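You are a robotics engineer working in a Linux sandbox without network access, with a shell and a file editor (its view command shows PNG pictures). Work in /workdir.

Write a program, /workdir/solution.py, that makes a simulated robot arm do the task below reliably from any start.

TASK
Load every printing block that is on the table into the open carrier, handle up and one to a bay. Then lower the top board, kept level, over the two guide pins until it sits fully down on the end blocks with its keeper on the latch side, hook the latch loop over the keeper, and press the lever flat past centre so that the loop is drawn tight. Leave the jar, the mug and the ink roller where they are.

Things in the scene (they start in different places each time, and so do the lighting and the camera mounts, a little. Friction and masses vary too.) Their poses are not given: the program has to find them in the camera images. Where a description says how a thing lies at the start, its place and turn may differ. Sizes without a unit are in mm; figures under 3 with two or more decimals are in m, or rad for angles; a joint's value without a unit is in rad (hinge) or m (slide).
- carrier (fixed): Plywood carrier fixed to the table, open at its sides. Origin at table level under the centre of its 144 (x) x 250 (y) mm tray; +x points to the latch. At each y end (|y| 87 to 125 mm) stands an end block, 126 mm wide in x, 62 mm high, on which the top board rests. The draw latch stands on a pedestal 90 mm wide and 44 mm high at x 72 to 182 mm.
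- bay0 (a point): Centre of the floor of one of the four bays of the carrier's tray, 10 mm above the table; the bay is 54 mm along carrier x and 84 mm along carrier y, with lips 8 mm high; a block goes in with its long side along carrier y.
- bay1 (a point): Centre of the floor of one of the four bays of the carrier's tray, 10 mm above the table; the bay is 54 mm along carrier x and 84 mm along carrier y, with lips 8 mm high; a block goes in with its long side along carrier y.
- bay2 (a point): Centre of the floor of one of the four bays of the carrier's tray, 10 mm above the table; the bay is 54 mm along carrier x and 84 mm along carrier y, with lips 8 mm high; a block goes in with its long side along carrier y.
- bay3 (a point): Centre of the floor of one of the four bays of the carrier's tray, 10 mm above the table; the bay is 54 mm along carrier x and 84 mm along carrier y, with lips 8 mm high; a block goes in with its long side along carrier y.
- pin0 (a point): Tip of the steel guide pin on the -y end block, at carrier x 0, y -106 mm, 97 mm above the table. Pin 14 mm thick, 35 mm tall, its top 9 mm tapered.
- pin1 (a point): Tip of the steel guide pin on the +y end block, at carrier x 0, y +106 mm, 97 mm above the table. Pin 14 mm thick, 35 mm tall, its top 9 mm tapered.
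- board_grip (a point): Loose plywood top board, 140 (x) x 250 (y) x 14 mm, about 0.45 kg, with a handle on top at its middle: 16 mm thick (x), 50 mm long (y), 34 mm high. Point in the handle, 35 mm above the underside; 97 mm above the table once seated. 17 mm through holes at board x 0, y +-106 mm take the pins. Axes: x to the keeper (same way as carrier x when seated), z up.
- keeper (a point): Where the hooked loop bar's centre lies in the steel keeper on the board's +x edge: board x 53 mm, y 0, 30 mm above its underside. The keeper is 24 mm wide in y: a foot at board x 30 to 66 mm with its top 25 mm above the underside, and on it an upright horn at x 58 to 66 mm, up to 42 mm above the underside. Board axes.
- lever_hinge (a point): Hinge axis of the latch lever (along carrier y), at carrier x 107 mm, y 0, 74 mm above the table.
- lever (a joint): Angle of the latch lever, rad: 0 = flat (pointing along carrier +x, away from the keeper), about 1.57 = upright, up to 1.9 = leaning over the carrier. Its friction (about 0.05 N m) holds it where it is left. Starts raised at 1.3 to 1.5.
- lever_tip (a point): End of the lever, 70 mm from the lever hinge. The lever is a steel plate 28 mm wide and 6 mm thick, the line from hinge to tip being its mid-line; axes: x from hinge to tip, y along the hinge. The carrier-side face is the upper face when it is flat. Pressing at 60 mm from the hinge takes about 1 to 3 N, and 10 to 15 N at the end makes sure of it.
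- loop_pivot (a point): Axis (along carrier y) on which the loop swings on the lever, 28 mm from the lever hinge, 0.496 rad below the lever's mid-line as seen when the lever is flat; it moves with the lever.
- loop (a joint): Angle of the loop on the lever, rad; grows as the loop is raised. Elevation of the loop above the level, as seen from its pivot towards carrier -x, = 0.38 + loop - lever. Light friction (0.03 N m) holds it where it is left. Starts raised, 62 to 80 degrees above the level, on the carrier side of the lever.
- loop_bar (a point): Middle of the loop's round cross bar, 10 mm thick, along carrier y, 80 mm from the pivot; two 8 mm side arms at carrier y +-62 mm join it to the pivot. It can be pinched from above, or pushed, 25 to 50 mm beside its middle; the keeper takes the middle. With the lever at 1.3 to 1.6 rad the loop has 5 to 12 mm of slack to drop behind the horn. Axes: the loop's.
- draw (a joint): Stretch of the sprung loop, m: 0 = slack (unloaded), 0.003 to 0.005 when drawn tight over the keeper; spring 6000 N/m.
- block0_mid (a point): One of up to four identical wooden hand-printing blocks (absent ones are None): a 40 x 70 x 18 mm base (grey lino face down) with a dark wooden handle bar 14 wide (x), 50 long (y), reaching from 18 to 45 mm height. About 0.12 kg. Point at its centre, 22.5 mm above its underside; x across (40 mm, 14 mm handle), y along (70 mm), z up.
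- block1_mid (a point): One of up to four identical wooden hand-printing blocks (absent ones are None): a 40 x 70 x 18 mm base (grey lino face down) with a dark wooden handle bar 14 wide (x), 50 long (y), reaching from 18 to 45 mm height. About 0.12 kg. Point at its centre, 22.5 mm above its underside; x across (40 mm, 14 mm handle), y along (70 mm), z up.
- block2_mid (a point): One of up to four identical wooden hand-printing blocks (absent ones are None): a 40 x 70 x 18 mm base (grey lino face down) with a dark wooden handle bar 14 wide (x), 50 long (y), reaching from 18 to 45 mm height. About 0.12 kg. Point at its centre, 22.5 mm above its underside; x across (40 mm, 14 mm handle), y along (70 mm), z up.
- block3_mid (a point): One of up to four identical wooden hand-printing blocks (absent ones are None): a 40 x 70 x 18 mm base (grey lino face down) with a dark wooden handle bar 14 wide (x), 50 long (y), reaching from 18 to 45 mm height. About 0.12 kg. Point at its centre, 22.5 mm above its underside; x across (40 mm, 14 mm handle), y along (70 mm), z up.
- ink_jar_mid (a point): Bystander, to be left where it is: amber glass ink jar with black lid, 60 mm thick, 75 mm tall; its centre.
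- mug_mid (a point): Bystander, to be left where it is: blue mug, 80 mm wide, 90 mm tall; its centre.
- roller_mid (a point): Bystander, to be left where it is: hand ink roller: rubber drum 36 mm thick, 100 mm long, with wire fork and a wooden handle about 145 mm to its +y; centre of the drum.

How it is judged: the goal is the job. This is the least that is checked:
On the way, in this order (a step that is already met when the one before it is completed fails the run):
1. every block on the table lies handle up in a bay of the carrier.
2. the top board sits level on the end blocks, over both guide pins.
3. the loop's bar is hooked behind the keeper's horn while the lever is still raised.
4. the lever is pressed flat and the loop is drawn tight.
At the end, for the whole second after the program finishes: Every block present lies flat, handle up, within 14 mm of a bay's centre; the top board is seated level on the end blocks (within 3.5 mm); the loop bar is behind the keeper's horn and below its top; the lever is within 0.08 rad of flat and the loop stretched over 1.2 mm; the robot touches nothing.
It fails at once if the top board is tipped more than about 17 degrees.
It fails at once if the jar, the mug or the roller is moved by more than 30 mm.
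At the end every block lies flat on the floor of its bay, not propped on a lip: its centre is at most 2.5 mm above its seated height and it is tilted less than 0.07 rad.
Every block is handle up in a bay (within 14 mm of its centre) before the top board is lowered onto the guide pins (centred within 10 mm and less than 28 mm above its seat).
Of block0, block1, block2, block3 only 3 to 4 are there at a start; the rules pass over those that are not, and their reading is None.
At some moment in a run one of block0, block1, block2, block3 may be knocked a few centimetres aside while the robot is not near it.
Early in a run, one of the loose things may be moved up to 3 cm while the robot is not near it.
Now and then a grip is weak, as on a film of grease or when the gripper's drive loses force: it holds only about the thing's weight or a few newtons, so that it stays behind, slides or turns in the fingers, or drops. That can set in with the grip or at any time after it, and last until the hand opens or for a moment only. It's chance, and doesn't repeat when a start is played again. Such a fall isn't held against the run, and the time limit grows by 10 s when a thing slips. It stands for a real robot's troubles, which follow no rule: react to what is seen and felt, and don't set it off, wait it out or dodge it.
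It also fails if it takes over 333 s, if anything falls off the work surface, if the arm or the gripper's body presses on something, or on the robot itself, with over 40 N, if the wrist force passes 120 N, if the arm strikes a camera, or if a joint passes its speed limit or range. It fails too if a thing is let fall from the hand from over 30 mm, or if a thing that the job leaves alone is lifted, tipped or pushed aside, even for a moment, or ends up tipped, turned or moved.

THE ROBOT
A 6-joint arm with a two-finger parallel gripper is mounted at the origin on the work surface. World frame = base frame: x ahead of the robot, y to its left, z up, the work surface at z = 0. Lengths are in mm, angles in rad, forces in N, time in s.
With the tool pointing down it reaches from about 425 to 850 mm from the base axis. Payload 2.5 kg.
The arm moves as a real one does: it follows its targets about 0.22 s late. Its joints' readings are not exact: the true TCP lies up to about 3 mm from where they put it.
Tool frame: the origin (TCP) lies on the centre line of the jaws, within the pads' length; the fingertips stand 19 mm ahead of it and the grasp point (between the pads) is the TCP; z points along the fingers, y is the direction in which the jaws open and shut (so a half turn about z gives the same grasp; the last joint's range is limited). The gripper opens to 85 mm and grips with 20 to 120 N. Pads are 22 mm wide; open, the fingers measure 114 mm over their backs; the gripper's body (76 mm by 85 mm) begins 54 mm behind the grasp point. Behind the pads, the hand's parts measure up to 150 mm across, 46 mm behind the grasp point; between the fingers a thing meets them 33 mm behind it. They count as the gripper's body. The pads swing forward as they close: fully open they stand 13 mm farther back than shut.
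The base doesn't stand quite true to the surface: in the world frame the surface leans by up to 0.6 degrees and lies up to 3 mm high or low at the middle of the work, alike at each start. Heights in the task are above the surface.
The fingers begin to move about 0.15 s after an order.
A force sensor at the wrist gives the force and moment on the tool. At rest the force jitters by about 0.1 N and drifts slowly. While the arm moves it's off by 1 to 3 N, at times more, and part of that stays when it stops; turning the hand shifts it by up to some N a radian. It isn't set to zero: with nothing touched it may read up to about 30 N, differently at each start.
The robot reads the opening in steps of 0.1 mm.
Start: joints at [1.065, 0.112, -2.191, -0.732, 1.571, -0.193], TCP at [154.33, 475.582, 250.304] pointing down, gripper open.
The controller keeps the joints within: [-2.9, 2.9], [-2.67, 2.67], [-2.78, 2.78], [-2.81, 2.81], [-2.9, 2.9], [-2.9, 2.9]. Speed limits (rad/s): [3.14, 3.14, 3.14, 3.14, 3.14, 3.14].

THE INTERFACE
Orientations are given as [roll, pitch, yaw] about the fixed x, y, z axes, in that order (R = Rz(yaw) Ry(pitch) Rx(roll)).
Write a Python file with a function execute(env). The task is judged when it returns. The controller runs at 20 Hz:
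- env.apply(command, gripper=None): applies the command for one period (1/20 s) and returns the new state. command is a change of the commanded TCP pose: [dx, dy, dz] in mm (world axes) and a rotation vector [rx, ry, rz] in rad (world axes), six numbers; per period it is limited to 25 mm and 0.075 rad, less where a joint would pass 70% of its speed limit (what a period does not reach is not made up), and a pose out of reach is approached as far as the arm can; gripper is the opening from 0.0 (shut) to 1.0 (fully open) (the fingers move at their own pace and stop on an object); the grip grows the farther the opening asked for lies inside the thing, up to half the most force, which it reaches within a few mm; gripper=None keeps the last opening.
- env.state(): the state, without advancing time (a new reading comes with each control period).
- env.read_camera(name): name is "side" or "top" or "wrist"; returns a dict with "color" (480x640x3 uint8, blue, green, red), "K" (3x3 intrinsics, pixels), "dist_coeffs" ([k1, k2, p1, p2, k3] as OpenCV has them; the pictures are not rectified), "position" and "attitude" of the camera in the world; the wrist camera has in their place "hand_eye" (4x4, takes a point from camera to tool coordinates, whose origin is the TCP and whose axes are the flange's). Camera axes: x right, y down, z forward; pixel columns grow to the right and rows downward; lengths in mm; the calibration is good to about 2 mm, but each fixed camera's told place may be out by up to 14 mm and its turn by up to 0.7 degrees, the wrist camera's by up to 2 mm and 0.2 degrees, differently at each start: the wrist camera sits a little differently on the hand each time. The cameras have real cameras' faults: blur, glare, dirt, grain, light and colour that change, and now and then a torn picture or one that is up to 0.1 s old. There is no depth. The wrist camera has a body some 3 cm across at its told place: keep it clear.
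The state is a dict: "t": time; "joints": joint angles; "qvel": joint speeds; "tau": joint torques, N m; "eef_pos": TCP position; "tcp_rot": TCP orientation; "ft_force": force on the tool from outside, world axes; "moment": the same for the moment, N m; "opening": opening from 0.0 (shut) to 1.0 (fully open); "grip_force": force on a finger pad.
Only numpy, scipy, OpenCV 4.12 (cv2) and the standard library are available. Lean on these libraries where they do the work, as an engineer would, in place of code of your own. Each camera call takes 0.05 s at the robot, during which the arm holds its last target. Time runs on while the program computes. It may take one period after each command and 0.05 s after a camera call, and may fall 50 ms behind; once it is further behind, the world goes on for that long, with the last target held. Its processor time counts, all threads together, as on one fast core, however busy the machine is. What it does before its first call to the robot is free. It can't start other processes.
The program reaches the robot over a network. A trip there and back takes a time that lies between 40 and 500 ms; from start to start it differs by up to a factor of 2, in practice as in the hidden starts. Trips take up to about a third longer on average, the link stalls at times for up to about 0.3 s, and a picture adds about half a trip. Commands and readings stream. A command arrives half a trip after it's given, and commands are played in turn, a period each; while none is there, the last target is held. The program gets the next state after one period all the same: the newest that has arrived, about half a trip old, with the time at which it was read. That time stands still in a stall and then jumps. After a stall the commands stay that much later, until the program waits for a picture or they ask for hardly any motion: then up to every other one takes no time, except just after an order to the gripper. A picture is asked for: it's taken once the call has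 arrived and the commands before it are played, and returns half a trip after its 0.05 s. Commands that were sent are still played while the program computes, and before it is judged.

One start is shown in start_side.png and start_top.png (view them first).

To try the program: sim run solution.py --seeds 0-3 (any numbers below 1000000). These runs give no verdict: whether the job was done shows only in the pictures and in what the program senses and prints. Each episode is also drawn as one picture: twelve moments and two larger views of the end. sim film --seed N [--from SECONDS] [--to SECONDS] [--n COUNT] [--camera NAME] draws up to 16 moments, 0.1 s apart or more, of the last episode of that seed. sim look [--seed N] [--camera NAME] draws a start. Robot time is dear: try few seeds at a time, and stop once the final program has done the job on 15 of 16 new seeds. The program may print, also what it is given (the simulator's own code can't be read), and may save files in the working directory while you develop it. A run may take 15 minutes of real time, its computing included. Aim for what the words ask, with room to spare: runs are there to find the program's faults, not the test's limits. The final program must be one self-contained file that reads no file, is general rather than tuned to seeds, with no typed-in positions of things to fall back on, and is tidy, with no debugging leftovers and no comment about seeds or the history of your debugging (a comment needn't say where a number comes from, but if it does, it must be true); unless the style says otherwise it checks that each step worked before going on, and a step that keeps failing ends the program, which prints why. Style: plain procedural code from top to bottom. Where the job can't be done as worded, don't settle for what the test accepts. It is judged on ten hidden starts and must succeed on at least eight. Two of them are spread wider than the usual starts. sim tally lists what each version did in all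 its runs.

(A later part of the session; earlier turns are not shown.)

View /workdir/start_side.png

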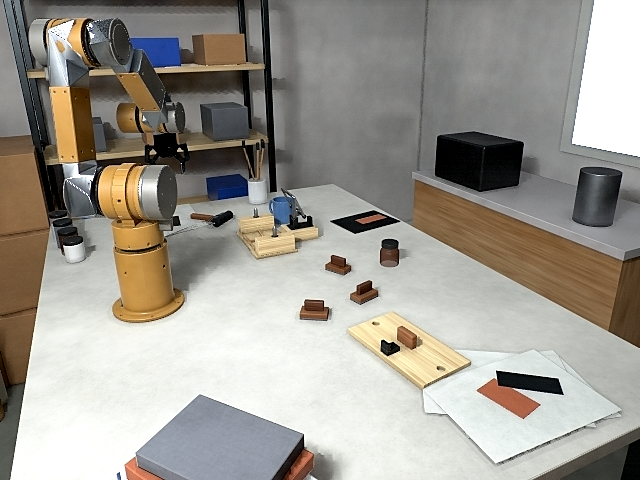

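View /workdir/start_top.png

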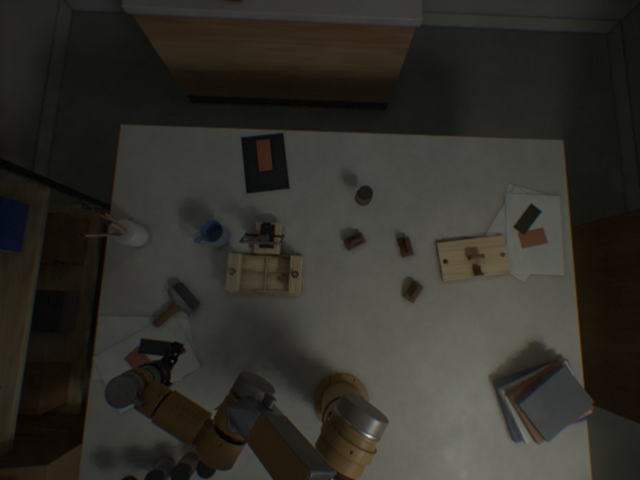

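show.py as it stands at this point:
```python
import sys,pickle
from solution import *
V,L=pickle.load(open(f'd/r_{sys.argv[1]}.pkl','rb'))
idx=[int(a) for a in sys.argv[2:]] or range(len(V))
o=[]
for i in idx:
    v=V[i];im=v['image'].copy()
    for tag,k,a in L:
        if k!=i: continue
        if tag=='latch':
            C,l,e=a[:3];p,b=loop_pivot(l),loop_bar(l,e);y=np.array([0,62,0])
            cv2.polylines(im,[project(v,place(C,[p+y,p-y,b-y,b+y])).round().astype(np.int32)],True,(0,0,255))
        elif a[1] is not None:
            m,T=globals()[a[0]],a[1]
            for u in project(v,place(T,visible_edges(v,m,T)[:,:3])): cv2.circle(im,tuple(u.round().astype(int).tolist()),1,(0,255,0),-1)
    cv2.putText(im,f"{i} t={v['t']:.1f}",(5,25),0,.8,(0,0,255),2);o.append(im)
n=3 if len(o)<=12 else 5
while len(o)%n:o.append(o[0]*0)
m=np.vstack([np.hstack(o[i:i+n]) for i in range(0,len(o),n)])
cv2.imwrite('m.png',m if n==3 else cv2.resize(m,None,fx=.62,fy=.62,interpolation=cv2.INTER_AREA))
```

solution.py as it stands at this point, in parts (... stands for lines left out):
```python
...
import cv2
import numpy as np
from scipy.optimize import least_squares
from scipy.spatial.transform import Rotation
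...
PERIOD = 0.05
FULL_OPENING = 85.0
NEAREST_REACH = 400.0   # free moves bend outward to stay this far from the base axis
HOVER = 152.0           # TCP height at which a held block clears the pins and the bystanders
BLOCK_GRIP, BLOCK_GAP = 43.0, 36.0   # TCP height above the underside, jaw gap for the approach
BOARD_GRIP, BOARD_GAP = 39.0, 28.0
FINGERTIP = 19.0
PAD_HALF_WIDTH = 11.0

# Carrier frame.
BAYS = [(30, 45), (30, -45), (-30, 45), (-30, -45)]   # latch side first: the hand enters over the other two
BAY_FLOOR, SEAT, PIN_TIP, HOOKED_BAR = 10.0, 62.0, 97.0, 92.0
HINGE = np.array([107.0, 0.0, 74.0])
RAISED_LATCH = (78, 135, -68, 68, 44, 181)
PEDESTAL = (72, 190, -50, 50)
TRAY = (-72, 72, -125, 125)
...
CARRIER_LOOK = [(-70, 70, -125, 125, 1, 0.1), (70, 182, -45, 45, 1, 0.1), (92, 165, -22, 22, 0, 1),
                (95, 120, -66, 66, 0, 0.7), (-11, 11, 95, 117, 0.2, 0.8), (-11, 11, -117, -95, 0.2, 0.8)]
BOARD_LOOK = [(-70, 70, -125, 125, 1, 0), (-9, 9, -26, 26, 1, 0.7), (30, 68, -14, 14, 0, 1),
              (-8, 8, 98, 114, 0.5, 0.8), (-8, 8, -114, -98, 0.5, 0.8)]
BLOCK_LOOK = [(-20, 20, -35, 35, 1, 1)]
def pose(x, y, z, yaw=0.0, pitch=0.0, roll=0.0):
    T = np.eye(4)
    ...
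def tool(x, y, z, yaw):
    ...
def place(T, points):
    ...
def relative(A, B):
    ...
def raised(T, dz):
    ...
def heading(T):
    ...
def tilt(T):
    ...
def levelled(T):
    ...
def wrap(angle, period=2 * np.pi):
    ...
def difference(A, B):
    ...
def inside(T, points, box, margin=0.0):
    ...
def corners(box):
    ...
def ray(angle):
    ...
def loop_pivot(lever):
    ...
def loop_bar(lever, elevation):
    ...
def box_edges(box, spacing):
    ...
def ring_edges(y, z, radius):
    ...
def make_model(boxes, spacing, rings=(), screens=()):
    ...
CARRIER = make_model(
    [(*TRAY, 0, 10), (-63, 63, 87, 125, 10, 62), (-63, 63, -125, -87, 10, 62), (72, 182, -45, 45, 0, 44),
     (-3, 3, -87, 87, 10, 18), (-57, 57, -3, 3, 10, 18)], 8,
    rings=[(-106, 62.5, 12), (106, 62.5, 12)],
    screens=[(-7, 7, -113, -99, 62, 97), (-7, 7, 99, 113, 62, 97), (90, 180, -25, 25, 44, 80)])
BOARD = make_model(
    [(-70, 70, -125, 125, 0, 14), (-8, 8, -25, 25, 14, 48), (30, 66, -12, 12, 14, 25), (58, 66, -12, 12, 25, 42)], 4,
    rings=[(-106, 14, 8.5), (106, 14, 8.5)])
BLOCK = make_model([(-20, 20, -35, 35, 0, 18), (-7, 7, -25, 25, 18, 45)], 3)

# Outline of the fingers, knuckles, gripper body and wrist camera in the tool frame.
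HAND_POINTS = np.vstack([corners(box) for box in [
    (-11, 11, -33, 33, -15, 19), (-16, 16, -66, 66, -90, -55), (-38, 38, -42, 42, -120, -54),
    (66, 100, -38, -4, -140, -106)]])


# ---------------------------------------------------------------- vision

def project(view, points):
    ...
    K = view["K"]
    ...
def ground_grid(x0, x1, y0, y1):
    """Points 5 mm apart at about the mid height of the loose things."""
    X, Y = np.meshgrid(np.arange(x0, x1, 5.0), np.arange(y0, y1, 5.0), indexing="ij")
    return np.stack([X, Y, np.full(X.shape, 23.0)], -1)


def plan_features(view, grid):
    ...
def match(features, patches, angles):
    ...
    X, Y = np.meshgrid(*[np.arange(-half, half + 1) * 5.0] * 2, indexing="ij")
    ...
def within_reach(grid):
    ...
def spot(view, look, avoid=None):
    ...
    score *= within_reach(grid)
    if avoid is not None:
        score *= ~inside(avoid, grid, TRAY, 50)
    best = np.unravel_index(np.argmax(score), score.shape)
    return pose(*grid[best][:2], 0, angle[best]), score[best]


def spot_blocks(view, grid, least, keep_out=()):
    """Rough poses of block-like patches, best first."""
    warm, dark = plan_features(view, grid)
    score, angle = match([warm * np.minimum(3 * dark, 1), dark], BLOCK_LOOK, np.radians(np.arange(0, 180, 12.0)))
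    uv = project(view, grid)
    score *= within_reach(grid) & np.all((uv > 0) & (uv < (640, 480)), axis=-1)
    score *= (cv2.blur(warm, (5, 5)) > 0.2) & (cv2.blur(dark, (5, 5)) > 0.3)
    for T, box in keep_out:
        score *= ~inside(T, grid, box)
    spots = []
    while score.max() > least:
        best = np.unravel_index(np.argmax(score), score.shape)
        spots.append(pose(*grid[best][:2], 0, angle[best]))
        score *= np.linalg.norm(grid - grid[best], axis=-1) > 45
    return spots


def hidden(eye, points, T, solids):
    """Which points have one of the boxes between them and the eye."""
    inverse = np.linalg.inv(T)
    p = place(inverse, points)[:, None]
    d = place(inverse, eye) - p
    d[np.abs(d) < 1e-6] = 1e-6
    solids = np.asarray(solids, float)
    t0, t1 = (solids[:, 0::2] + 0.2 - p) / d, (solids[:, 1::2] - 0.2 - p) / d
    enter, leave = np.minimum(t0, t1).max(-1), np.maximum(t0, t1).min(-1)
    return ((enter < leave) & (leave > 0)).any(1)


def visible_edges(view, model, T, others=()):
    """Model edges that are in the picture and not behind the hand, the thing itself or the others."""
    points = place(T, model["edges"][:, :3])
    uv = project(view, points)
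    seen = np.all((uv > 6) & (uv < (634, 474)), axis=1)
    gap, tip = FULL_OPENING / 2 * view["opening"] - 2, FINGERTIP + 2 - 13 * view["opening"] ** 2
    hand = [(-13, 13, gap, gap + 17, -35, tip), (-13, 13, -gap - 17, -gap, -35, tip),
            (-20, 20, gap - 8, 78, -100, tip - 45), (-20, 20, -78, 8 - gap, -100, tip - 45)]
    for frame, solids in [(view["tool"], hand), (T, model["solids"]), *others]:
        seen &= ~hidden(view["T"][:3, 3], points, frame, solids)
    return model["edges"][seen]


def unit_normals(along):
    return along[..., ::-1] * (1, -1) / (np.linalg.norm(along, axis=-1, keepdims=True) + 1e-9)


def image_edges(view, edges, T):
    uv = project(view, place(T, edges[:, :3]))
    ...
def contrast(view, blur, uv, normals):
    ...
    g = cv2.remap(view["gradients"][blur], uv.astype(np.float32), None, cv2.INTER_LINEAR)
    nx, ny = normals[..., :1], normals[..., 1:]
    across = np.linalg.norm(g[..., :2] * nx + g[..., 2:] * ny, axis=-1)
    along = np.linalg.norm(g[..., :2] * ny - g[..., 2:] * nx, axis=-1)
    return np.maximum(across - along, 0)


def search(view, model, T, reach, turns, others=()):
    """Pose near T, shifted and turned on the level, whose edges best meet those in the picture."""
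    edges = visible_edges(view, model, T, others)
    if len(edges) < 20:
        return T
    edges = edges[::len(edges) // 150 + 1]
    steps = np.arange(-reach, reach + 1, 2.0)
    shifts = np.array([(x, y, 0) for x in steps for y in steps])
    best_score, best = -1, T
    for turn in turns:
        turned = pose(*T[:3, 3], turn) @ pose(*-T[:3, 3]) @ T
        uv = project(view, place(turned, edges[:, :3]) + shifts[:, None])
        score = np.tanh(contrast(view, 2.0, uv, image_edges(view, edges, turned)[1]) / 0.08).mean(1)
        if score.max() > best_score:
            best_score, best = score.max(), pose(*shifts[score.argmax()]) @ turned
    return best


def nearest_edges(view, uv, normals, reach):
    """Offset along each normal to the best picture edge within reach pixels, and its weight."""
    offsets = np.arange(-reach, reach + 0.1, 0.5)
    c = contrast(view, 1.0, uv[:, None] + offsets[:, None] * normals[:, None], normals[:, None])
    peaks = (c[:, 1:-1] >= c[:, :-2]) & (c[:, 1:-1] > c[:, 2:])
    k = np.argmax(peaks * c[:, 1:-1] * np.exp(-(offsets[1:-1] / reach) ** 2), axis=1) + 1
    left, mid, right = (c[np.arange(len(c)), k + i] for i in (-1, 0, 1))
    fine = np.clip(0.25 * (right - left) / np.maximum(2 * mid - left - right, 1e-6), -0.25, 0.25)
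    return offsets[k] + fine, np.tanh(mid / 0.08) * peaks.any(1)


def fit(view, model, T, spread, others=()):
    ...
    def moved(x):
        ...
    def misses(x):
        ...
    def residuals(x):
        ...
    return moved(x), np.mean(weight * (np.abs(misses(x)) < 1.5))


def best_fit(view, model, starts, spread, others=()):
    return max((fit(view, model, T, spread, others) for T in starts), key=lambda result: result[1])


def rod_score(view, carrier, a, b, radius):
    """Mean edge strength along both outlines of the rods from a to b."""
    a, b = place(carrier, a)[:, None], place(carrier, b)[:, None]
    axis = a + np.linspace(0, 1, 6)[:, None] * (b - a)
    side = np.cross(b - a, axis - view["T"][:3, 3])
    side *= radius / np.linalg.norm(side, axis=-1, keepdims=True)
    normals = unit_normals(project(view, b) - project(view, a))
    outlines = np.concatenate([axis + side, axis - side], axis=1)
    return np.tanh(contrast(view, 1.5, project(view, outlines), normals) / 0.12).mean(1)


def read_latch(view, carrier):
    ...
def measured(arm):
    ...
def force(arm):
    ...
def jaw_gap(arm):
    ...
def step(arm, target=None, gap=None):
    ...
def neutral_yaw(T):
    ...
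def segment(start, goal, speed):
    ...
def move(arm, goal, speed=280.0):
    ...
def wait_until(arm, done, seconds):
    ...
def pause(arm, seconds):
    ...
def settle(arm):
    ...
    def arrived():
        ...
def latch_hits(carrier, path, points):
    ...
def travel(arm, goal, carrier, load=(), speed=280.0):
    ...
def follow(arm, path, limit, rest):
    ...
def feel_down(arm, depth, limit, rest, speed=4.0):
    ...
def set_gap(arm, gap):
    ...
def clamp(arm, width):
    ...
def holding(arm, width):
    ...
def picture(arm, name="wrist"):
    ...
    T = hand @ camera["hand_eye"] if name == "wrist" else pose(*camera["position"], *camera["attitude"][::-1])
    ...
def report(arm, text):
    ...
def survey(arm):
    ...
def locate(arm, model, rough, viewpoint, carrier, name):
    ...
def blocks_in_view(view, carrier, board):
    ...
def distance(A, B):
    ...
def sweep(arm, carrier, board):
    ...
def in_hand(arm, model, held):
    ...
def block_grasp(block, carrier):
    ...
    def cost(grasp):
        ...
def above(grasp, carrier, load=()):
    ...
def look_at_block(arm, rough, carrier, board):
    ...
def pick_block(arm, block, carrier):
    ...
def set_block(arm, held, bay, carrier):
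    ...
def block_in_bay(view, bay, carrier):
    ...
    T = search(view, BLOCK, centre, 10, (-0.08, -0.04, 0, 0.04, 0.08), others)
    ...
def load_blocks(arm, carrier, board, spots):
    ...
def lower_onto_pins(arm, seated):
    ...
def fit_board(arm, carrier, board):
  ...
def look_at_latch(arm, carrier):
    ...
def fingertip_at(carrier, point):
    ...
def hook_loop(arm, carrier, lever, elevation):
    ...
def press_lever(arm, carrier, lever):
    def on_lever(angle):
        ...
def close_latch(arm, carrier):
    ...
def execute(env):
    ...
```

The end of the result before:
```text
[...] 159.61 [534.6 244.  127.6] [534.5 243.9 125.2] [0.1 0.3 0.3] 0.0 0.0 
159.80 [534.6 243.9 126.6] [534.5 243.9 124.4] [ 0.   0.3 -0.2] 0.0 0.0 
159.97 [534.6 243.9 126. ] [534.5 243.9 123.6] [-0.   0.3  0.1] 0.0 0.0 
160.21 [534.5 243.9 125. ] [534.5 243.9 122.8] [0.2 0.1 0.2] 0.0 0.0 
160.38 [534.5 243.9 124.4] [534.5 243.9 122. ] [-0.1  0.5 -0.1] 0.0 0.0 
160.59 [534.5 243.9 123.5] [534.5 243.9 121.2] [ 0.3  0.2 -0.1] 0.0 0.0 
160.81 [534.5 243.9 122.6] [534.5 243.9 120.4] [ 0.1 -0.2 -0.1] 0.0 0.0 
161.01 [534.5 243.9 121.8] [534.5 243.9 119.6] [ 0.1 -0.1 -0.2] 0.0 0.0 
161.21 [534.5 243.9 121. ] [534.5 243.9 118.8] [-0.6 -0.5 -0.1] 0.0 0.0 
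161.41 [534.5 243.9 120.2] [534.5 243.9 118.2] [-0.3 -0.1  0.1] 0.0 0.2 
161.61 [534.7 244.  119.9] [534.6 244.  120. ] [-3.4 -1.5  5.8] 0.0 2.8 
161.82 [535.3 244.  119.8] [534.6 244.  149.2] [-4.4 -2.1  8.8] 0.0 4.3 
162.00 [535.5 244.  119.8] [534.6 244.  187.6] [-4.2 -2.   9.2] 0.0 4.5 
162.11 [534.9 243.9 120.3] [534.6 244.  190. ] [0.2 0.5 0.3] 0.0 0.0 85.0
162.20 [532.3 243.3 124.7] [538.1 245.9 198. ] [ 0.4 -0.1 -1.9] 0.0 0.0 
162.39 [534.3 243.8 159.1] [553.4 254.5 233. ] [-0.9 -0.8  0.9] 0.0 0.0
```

```bash
cd /workdir; cat > drop.py <<'E'

def _execute(env):
    arm = {"env": env, "state": env.state()}
    arm["target"] = measured(arm)
    carrier, board, spots = survey(arm)
    carrier = locate(arm, CARRIER, carrier, tool(0, 25, 260, np.pi / 2), carrier, "carrier")
    DBG('carrier', _VIEWS[-1], CARRIER, carrier)
    set_gap(arm, BLOCK_GAP)
    rng = np.random.default_rng(int(carrier[0,3]*10))
    k = 0
    while spots and arm['state']['t'] < 200:
        block = look_at_block(arm, spots.pop(0), carrier, board)
        if block is None: continue
        pick_block(arm, block, carrier)
        bay = BAYS[k % 4]; k += 1
        path = segment(arm['target'], carrier @ tool(*bay, HOVER - carrier[2,3], np.pi/2), 280)
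        n = int(len(path) * rng.uniform(.25, .8))
        for i, T in enumerate(path): step(arm, T, 16 if i == n else None)
        at = path[n]
        set_gap(arm, BLOCK_GAP)
        print('dropped at', relative(carrier, at)[:3,3])
        travel(arm, tool(*at[:2,3], 240, heading(carrier)+np.pi/2), carrier); v = picture(arm); DBG('drop', v, BLOCK, None)
        seen = sorted(blocks_in_view(v, carrier, board), key=lambda T: distance(T, at))
        if seen and distance(seen[0], at) < 90 and relative(carrier, seen[0])[1,3] < -180: spots.append(seen[0])
E
cat solution.py dbg.py drop.py > dev.py; time sim run dev.py --seeds 3,7
```

```text
seed 3: ran (66.33 s, 2.54 s of it while the program computed)
  peaks (forces smoothed over 0.04 s; joint_speed as a share of its limit): {'wrist_N': 2.66, 'joint_speed': 0.28}
  printed:
       6.2 carrier [1] [433.57 203.25   4.77   2.47   0.     0.  ]
    dropped at [  79.42 -306.76  147.23]
       24.0 drop [3] None
    dropped at [  58.97 -151.03  147.23]
       35.0 drop [5] None
    dropped at [  47.95 -108.92  147.23]
       51.0 drop [8] None
    dropped at [   1.41 -136.08  147.23]
       64.8 drop [10] None
    saved d/r_78646
seed 7: ran (77.68 s, 2.76 s of it while the program computed)
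  peaks (forces smoothed over 0.04 s; joint_speed as a share of its limit): {'wrist_N': 2.48, 'joint_speed': 0.29}
  printed:
       6.7 carrier [1] [500.67 187.65   3.85   3.     0.     0.  ]
    dropped at [ 46.35 -10.44 148.15]
       21.8 drop [3] None
    dropped at [  39.95 -232.39  148.15]
       34.9 drop [5] None
    dropped at [  50.15 -158.2   148.15]
       48.9 drop [7] None
    dropped at [ -59.36 -166.32  148.15]
       62.6 drop [10] None
    dropped at [ 29.99 -74.23 148.15]
       73.6 drop [12] None
    saved d/r_42797
seed 3 drawn, picture: /workdir/pics/film_10_3.png
seed 7 drawn, picture: /workdir/pics/film_10_7.png
2 run

real	1m2.771s
user	0m0.026s
sys	0m0.000s
```

```bash
cd /workdir; python3 show.py 78646 3 5 8 10; cp m.png ma.png; python3 show.py 42797 3 5 7 10 12; python3 -c "
import cv2,numpy as np;cv2.imwrite('m.png',np.vstack([cv2.imread('ma.png'),cv2.imread('m.png')]))"
```

View /workdir/m.png

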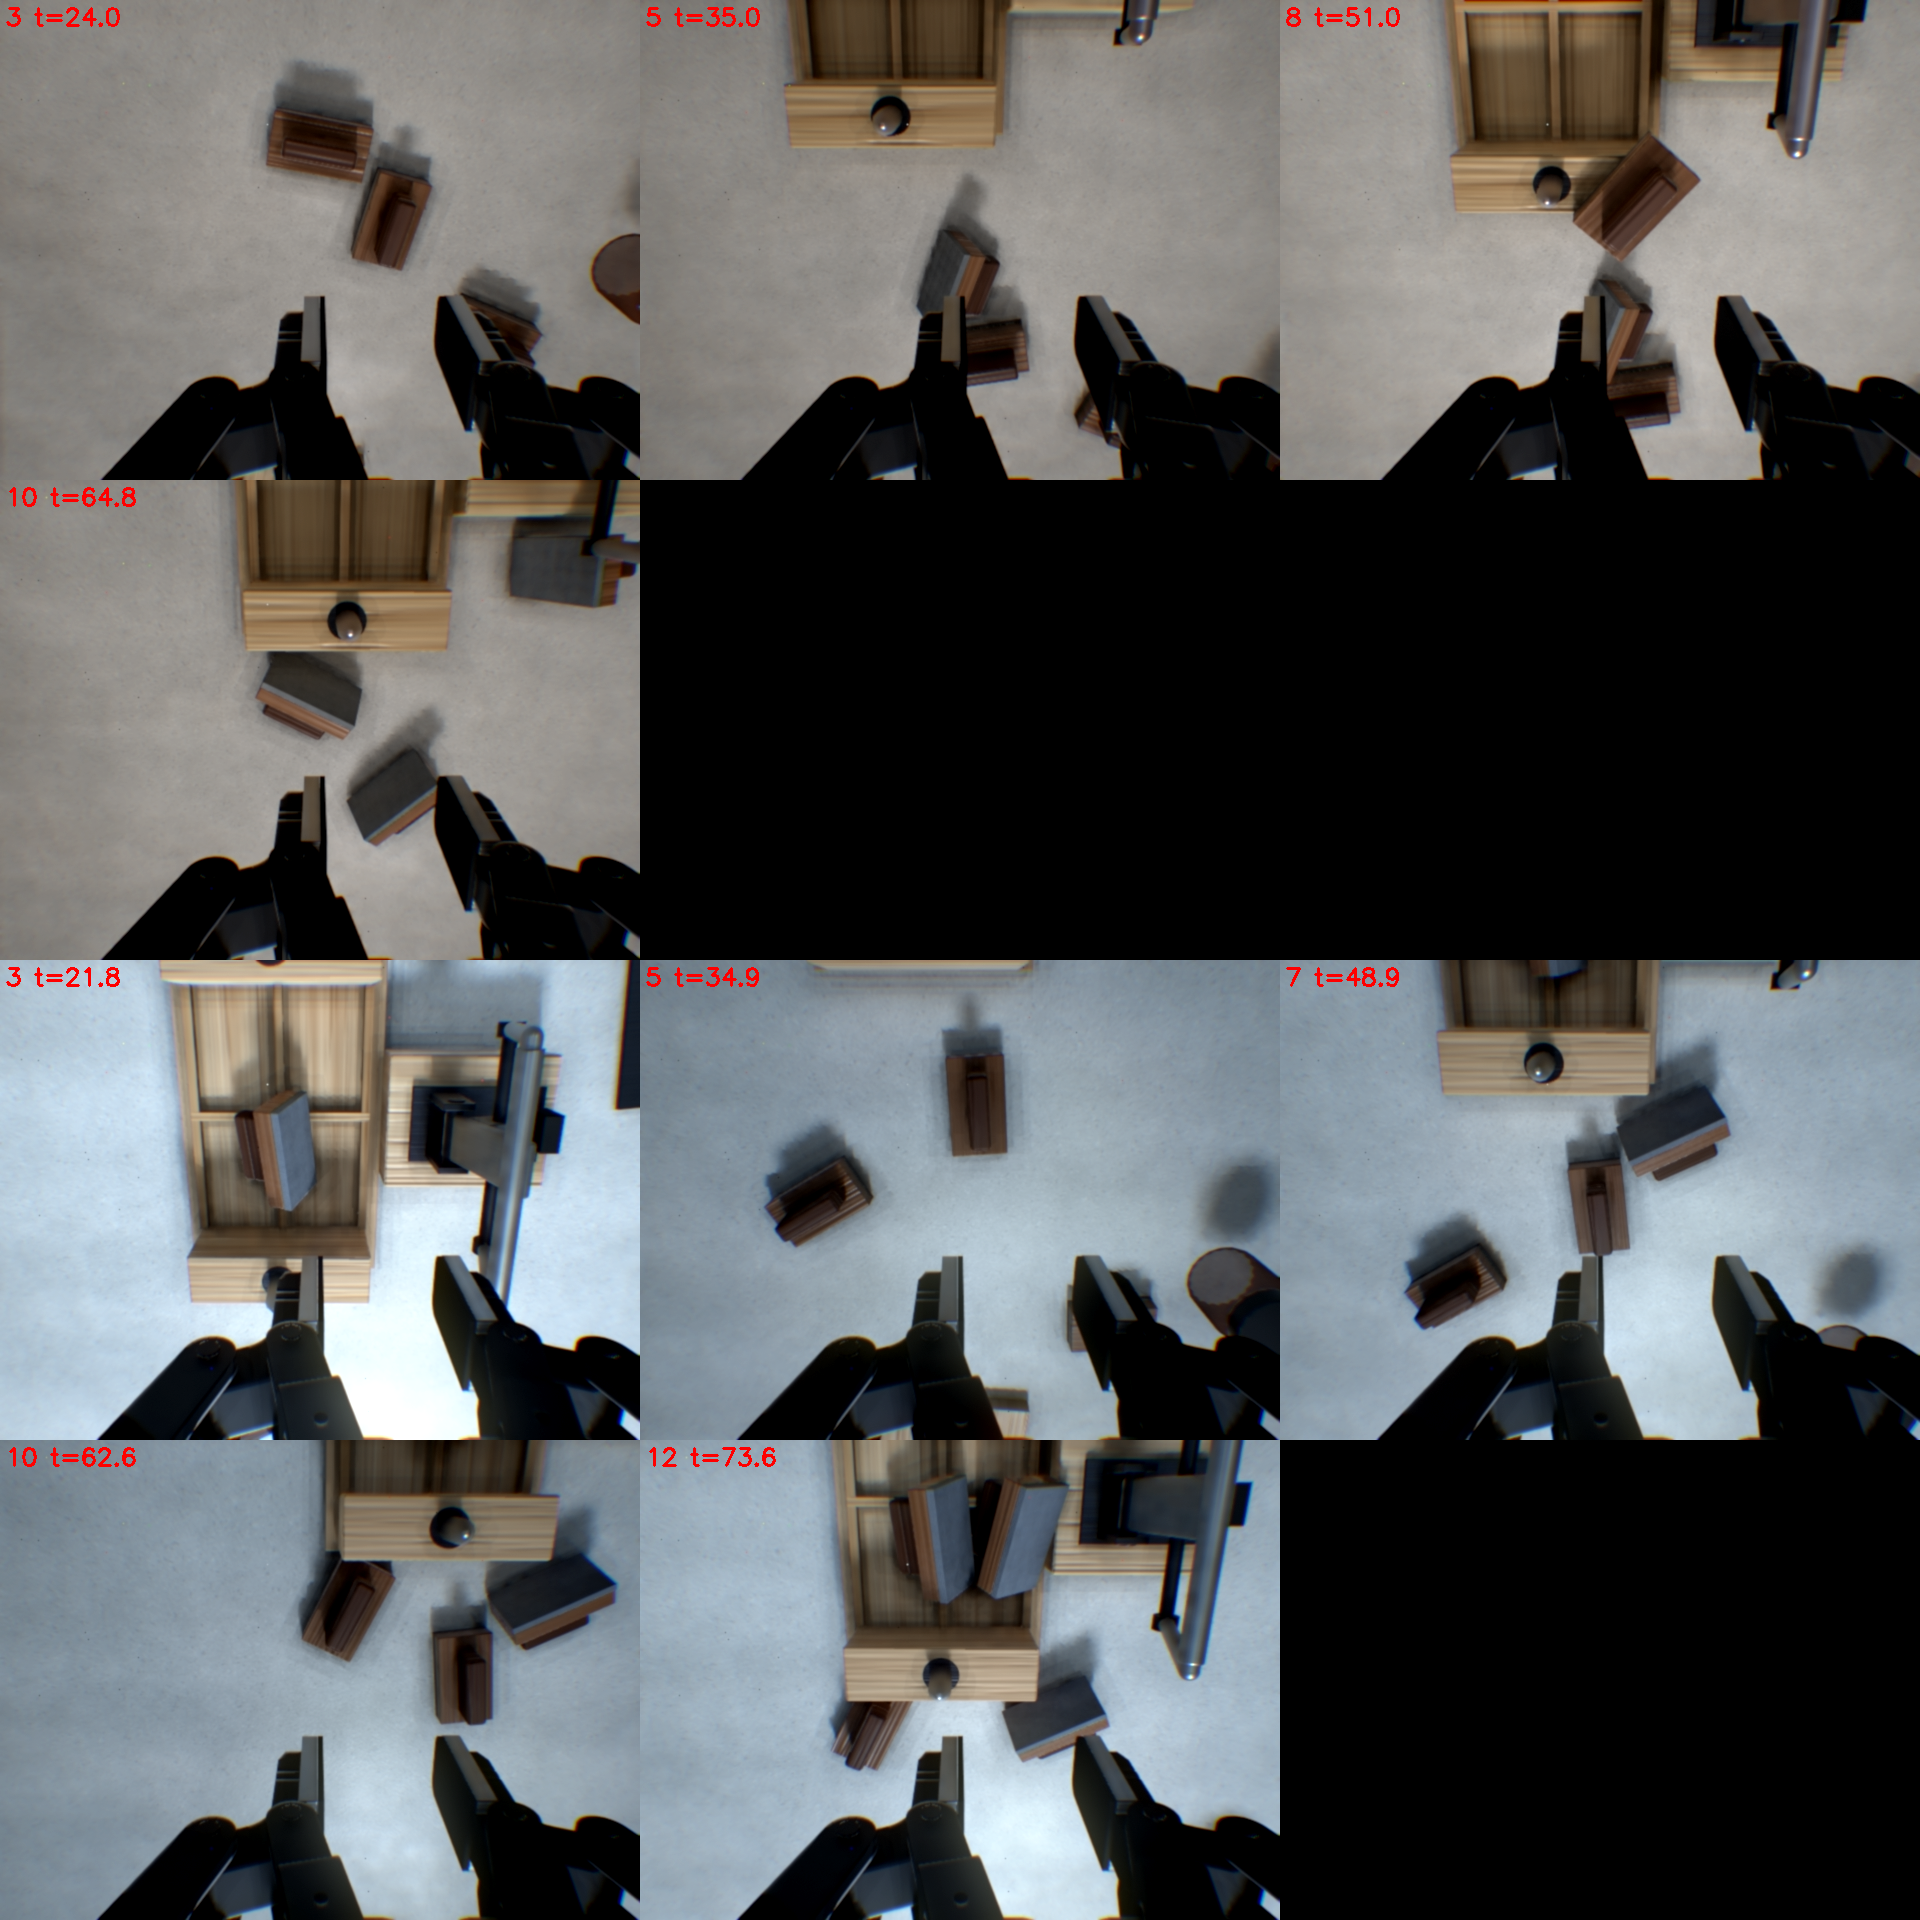

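```bash
cd /workdir; python3 - <<'E'
s=open('solution.py').read()
def between(a,b,new):
    global s
    i=s.index(a);j=s.index(b,i);s=s[:i]+new+s[j:]
between("def spot_blocks(","def hidden(",'''def spot_blocks(view, grid, least, keep_out):
    """Rough poses of block-like patches, best first."""
    warm, dark = plan_features(view, grid)
    score, angle = match([warm * np.minimum(3 * dark, 1), dark], BLOCK_LOOK, np.radians(np.arange(0, 180, 12.0)))
    uv = project(view, grid)
    score *= within_reach(grid) & np.all((uv > 0) & (uv < (640, 480)), axis=-1) & (cv2.blur(dark, (5, 5)) > 0.3)
    if view["tool"] is not None:
        score *= ~hidden(view["T"][:3, 3], grid.reshape(-1, 3), view["tool"], hand_screens(view)).reshape(score.shape)
    for T, box in keep_out:
        score *= ~inside(T, grid, box)
    spots = []
    while score.max() > least:
        best = np.unravel_index(np.argmax(score), score.shape)
        spots.append(pose(*grid[best][:2], 0, angle[best]))
        score *= np.linalg.norm(grid - grid[best], axis=-1) > 40
    return spots


''')
between("def visible_edges(","def unit_normals(",'''def hand_screens(view):
    """Tool-frame boxes around the fingers and their links."""
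    gap, tip = FULL_OPENING / 2 * view["opening"] - 2, FINGERTIP + 2 - 13 * view["opening"] ** 2
    return [(-13, 13, gap, gap + 17, -35, tip), (-13, 13, -gap - 17, -gap, -35, tip),
            (-20, 20, gap - 8, 78, -100, tip - 45), (-20, 20, -78, 8 - gap, -100, tip - 45)]


def visible_edges(view, model, T, others=()):
    """Model edges that are in the picture and not behind the hand, the thing itself or the others."""
    points = place(T, model["edges"][:, :3])
    uv = project(view, points)
    seen = np.all((uv > 6) & (uv < (634, 474)), axis=1)
    for frame, solids in [(view["tool"], hand_screens(view)), (T, model["solids"]), *others]:
        seen &= ~hidden(view["T"][:3, 3], points, frame, solids)
    return model["edges"][seen]


''')
between("def search(","def nearest_edges(",'''def search(view, model, starts, reach, others=()):
    """Shift each start pose on the level to where its edges best meet the picture's; best first."""
    steps = np.arange(-reach, reach + 1, 2.0)
    shifts = np.array([(x, y, 0) for x in steps for y in steps])
    results = []
    for T in starts:
        edges = visible_edges(view, model, T, others)
        if len(edges) < 30:
            results.append((0, T))
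            continue
        edges = edges[::len(edges) // 120 + 1]
        uv = project(view, place(T, edges[:, :3]) + shifts[:, None])
        score = np.tanh(contrast(view, 2.0, uv, image_edges(view, edges, T)[1]) / 0.08).mean(1)
        results.append((score.max(), pose(*shifts[score.argmax()]) @ T))
    return [T for _, T in sorted(results, key=lambda result: -result[0])]


''')
between("def fit(","def rod_score(",'''def fit(views, model, T, spread, others=()):
    """Refine T on the pictures' edges; spread is its doubt in (x, y, z, yaw, pitch, roll).

    Returns the pose and its support, the share of the visible edges that the pictures bear out.
    """
    def moved(x):
        return T @ pose(*(x * spread))

    def misses(x):
        M = moved(x)
        return np.concatenate([((project(view, place(M, points)) - found) * normals).sum(1)
                               for view, points, found, normals, _ in matches])

    def residuals(x):
        r = misses(x)
        return np.r_[np.sign(r) * np.sqrt(weights * np.log1p((3 * r / reach) ** 2)), 2 * x]

    x = np.zeros(6)
    for reach in 8, 5, 3, 3:
        matches = []
        for view in views:
            edges = visible_edges(view, model, moved(x), others)
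            if len(edges) >= 45:
                uv, normals = image_edges(view, edges, moved(x))
                offset, weight = nearest_edges(view, uv, normals, reach)
                matches.append((view, edges[:, :3], uv + offset[:, None] * normals, normals, weight))
        if not matches:
            return T, 0.0
        weights = np.concatenate([m[-1] for m in matches])
        x = least_squares(residuals, x, max_nfev=8, ftol=1e-3).x
    return moved(x), np.mean(weights * (np.abs(misses(x)) < 1.5))


def best_fit(views, model, starts, spread, others=()):
    return max((fit(views, model, T, spread, others) for T in starts), key=lambda result: result[1])


def resting_block(view, patch, floor, yaw, pitch=0.0, roll=0.0):
    """Block in a given attitude on a floor, with its middle on the line of sight to a patch."""
    T = pose(0, 0, 0, yaw, pitch, roll)
    T = raised(T, floor - place(T, BLOCK_CORNERS)[:, 2].min())
    middle, eye = place(T, (0, 0, 14)), view["T"][:3, 3]
    sight = np.r_[patch[:2, 3], PLAN_HEIGHT] - eye
    shift = eye + sight * (middle[2] - eye[2]) / sight[2] - middle
    return pose(shift[0], shift[1], 0) @ T


def fit_block(views, patch, carrier):
    """Pose and support of the block at a patch of the first view: upright, or fallen on a side or an end."""
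    view, others = views[0], [(carrier, CARRIER["solids"])]
    near = inside(carrier, patch[:3, 3], TRAY, 35)
    floors = carrier[2, 3] + np.array([0.0, 13.0, SEAT] if near else [0.0])
    yaws = heading(patch) + np.arange(-0.3, 0.31, 0.1)
    loose = (5, 5, 5, 0.15, 0.15, 0.15)
    starts = search(view, BLOCK, [resting_block(view, patch, z, a) for z in floors for a in yaws], 14, others)
    upright = best_fit(views, BLOCK, starts[:3 if near else 1], loose if near else (5, 5, 1.5, 0.1, 0.005, 0.005), others)
    if upright[1] > 0.6 and not near:
        return upright
    starts = [resting_block(view, patch, z, a + flip, pitch=2.02) for z in floors[:2] for a in yaws for flip in (0, np.pi)]
    starts += [resting_block(view, patch, floors[0], a, roll=1.9) for a in np.arange(0, 2 * np.pi, 0.26)]
    fallen = best_fit(views, BLOCK, search(view, BLOCK, starts, 14, others)[:4], loose, others)
    DBG('fit_block', upright[1], fallen[1])
    return fallen if fallen[1] > upright[1] + 0.05 else upright


''')
s=s.replace("np.full(X.shape, 23.0)","np.full(X.shape, PLAN_HEIGHT)").replace("PAD_HALF_WIDTH = 11.0\n","PAD_HALF_WIDTH = 11.0\nPLAN_HEIGHT = 23.0      # about the mid height of the loose things\n").replace('''    """Points 5 mm apart at about the mid height of the loose things."""''','''    """Points 5 mm apart, level with the loose things."""''')
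s=s.replace("\n# Outline of the fingers","BLOCK_CORNERS = np.vstack([corners(box) for box in BLOCK[\"solids\"]])\n\n# Outline of the fingers")
open('solution.py','w').write(s)
E
cat > t7.py <<'E'
import solution,pickle,time,sys
from solution import *
np.set_printoptions(precision=1,suppress=True)
solution.DBG=lambda t,*a:print('      ',np.round(a,2))
def desc(T): return np.r_[T[:3,3],np.degrees([heading(T),tilt(T)])]
o=[]
for tag,idx in ('78646',(1,3,5,8,10)),('42797',(1,3,5,7,10,12)),('85788',(2,)):
    V,L=pickle.load(open(f'd/r_{tag}.pkl','rb'))
    C=L[0][2][1] if tag!='85788' else pose(495.96,279.39,6,-.048)
    for i in idx:
        v=V[i];im=v['image'].copy();v['image']=im.astype(np.float32);x,y=v['tool'][:2,3];t=time.time();print(tag,i)
        for P in spot_blocks(v,ground_grid(x-300,x+300,y-300,y+300),.35,[(C,PEDESTAL)])[:6]:
            T,s=fit_block([v],P,C);print('  ',desc(relative(C,T)),round(s,2))
            cv2.putText(im,'%.2f'%s,tuple(project(v,P[:3,3]).astype(int).tolist()),0,.7,(0,0,255),2)
            for u in project(v,place(T,visible_edges(v,BLOCK,T)[:,:3])): cv2.circle(im,tuple(u.round().astype(int).tolist()),1,(0,255,0),-1)
        print('  t',round(time.time()-t,1));o.append(im)
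cv2.imwrite('m.png',np.vstack([np.hstack(o[i:i+3]) for i in range(0,12,3)]))
E
python3 t7.py
```

View /workdir/m.png

```text
78646 1
       [0. 0.]
   [  39.7 -102.6    0.    99.3    0. ] 0.0
       [0. 0.]
   [ -38.  -101.2    0.    87.3    0. ] 0.0
       [0.1 0.1]
   [ 134.5 -289.4    0.4   94.7    0. ] 0.12
       [0.4 0.6]
   [166.6 -65.6  25.7 177.6 117.2] 0.63
       [0.5 0.6]
   [-19.4 106.2  38.5  88.6 104.5] 0.61
       [0.4 0.6]
   [-29.7  49.   25.   -6.6 119.1] 0.58
  t 1.5
78646 3
       [0.6 0.5]
   [ 112.1 -345.8   -0.8  164.9    0. ] 0.55
       [0.6 0.7]
   [  62.2 -281.2   22.4   86.4  116.1] 0.65
       [0.4 0.6]
   [ 284.6 -382.7   38.4   50.4  109.9] 0.56
       [0.2 0.4]
   [ 112.  -285.6   41.1  -21.   106.5] 0.38
       [0.  0.3]
   [ 195.5 -436.    26.5 -116.8  114.6] 0.33
  t 1.1
78646 5
       [0.2 0.5]
   [  66.8 -259.5   36.6    8.9  105.1] 0.48
       [0.4 0.7]
   [  23.  -233.    27.2  167.4  118.1] 0.67
       [0.4 0.5]
   [-21.2 -59.   39.6  17.1 113.4] 0.45
  t 0.8
78646 8
       [0.6 0.8]
   [  74.7 -138.4   29.7  -50.2  108.8] 0.8
       [0.5 0.5]
   [-28.2 -41.8  26.7   6.3 115.5] 0.52
       [0.4 0.7]
   [  24.  -234.    25.7  160.4  120.6] 0.74
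       [0.3 0.4]
   [186.  -69.1  38.8 -97.5 111.1] 0.38
       [0.2 0.6]
   [  65.5 -109.4   39.9 -131.   110.3] 0.58
  t 1.4
78646 10
       [0.3 0.8]
   [ -20.7 -159.    23.9   61.1  117.7] 0.75
       [0.3 0.4]
   [-36.2 -66.   24.  104.4 118. ] 0.43
       [0.4 0.6]
   [ 14.2 -54.1  40.1   0.2 109.4] 0.55
       [0.3 0.6]
   [131.5 -78.4  33.1  95.5 113.8] 0.55
       [0.3 0.7]
   [  37.8 -247.1   23.4  135.6  121.2] 0.71
  t 1.3
42797 1
       [0.4 0.4]
   [ 123.8 -260.7   39.7 -158.7  112.8] 0.43
       [0.5 0.6]
   [ -36.  -245.5   27.4  131.   111.4] 0.62
       [0.  0.5]
   [-32.4 -59.6  26.7  91.2 115.1] 0.47
       [0. 0.]
   [  37.7 -104.8    0.    98.7    0. ] 0.0
       [0.  0.3]
   [ -91.6 -233.5   40.1  111.2  115.3] 0.33
       [0.4 0.5]
   [  41.3   50.    25.8 -178.8  123.4] 0.49
  t 1.3
42797 3
       [0.3 0.5]
   [-32.2 -36.7  38.8   8.4 113.8] 0.51
       [0.2 0.4]
   [ -0.2   8.8  37.  178.7 105.7] 0.42
       [0.  0.5]
   [ 34.4 -63.9  24.8  75.7 114.5] 0.49
       [0.5 0.5]
   [-13.9  49.   12.5   0.5   5.1] 0.48
  t 1.2
42797 5
   [  32.9 -216.4   -1.3    4.1    0. ] 0.69
       [0.5 0.4]
   [ -85.2 -290.6   -0.4  120.4    0.2] 0.5
       [0.3 0.5]
   [ 224.8 -339.8   40.6   52.9  105.9] 0.53
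       [0.4 0.4]
   [  30.7 -188.    -0.4    4.     0. ] 0.39
       [0.1 0.1]
   [ 232.6 -289.2    0.1  -14.2    0. ] 0.14
       [0.3 0.5]
   [  37.  -243.8   38.1 -175.4  106.5] 0.46
  t 1.1
42797 7
   [  31.2 -220.1   -0.8    6.5    0.1] 0.84
       [0.4 0.4]
   [ -83.3 -285.2   -0.2  124.9    0.1] 0.44
       [0.5 0. ]
   [ 42.1 -64.3  59.6  -0.7   2.9] 0.45
       [0.1 0.1]
   [ 234.2 -281.7    0.1  157.7    0. ] 0.07
       [0.1 0.6]
   [  92.7 -153.7   38.9 -152.9  107.1] 0.62
       [0.2 0.4]
   [  47.3 -192.9   38.6 -165.3  108.1] 0.44
  t 1.3
42797 10
       [0.5 0.5]
   [ -59.3 -164.7   -0.8  154.8    0.2] 0.52
       [0.5 0.5]
   [  16.  -214.8   30.4 -153.4  112.3] 0.54
       [0.5 0.3]
   [  3.7 -62.1  64.7   2.6   4.3] 0.49
       [0.2 0.7]
   [  79.6 -150.4   19.8  118.2  117.4] 0.72
       [0.1 0.5]
   [  36.7 -185.2   40.4  -80.   108.6] 0.47
  t 1.1
42797 12
   [ -57.2 -163.9   -0.4  154.6    0. ] 0.78
       [0.3 0.4]
   [-35.8 -44.4  41.    5.6 104.9] 0.41
       [0.3 0. ]
   [ 35.  -90.3  -0.5 109.3   4.3] 0.31
       [0.3 0.5]
   [186.3 -73.8  24.3  -5.8 114.6] 0.46
       [0.6 0.7]
   [ 72.5  44.5  25.6   0.5 114.8] 0.65
       [0.3 0.7]
   [  79.3 -149.6   23.8  115.3  118. ] 0.73
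  t 1.3
85788 2
       [0.3 0.4]
   [ 31.8 -59.5  22.2  86.7 122.5] 0.41
       [0.4 0.6]
   [-32.1 -67.5  25.4  85.5 115.6] 0.56
       [0.2 0.3]
   [ 64.1  31.7  36.6 -73.  104.9] 0.35
       [0. 0.]
   [ -73.8 -251.5    0.    33.6    0. ] 0.0
       [0.5 0.4]
   [ 75.3 -11.8   2.4   0.9   5.2] 0.54
  t 1.3
```

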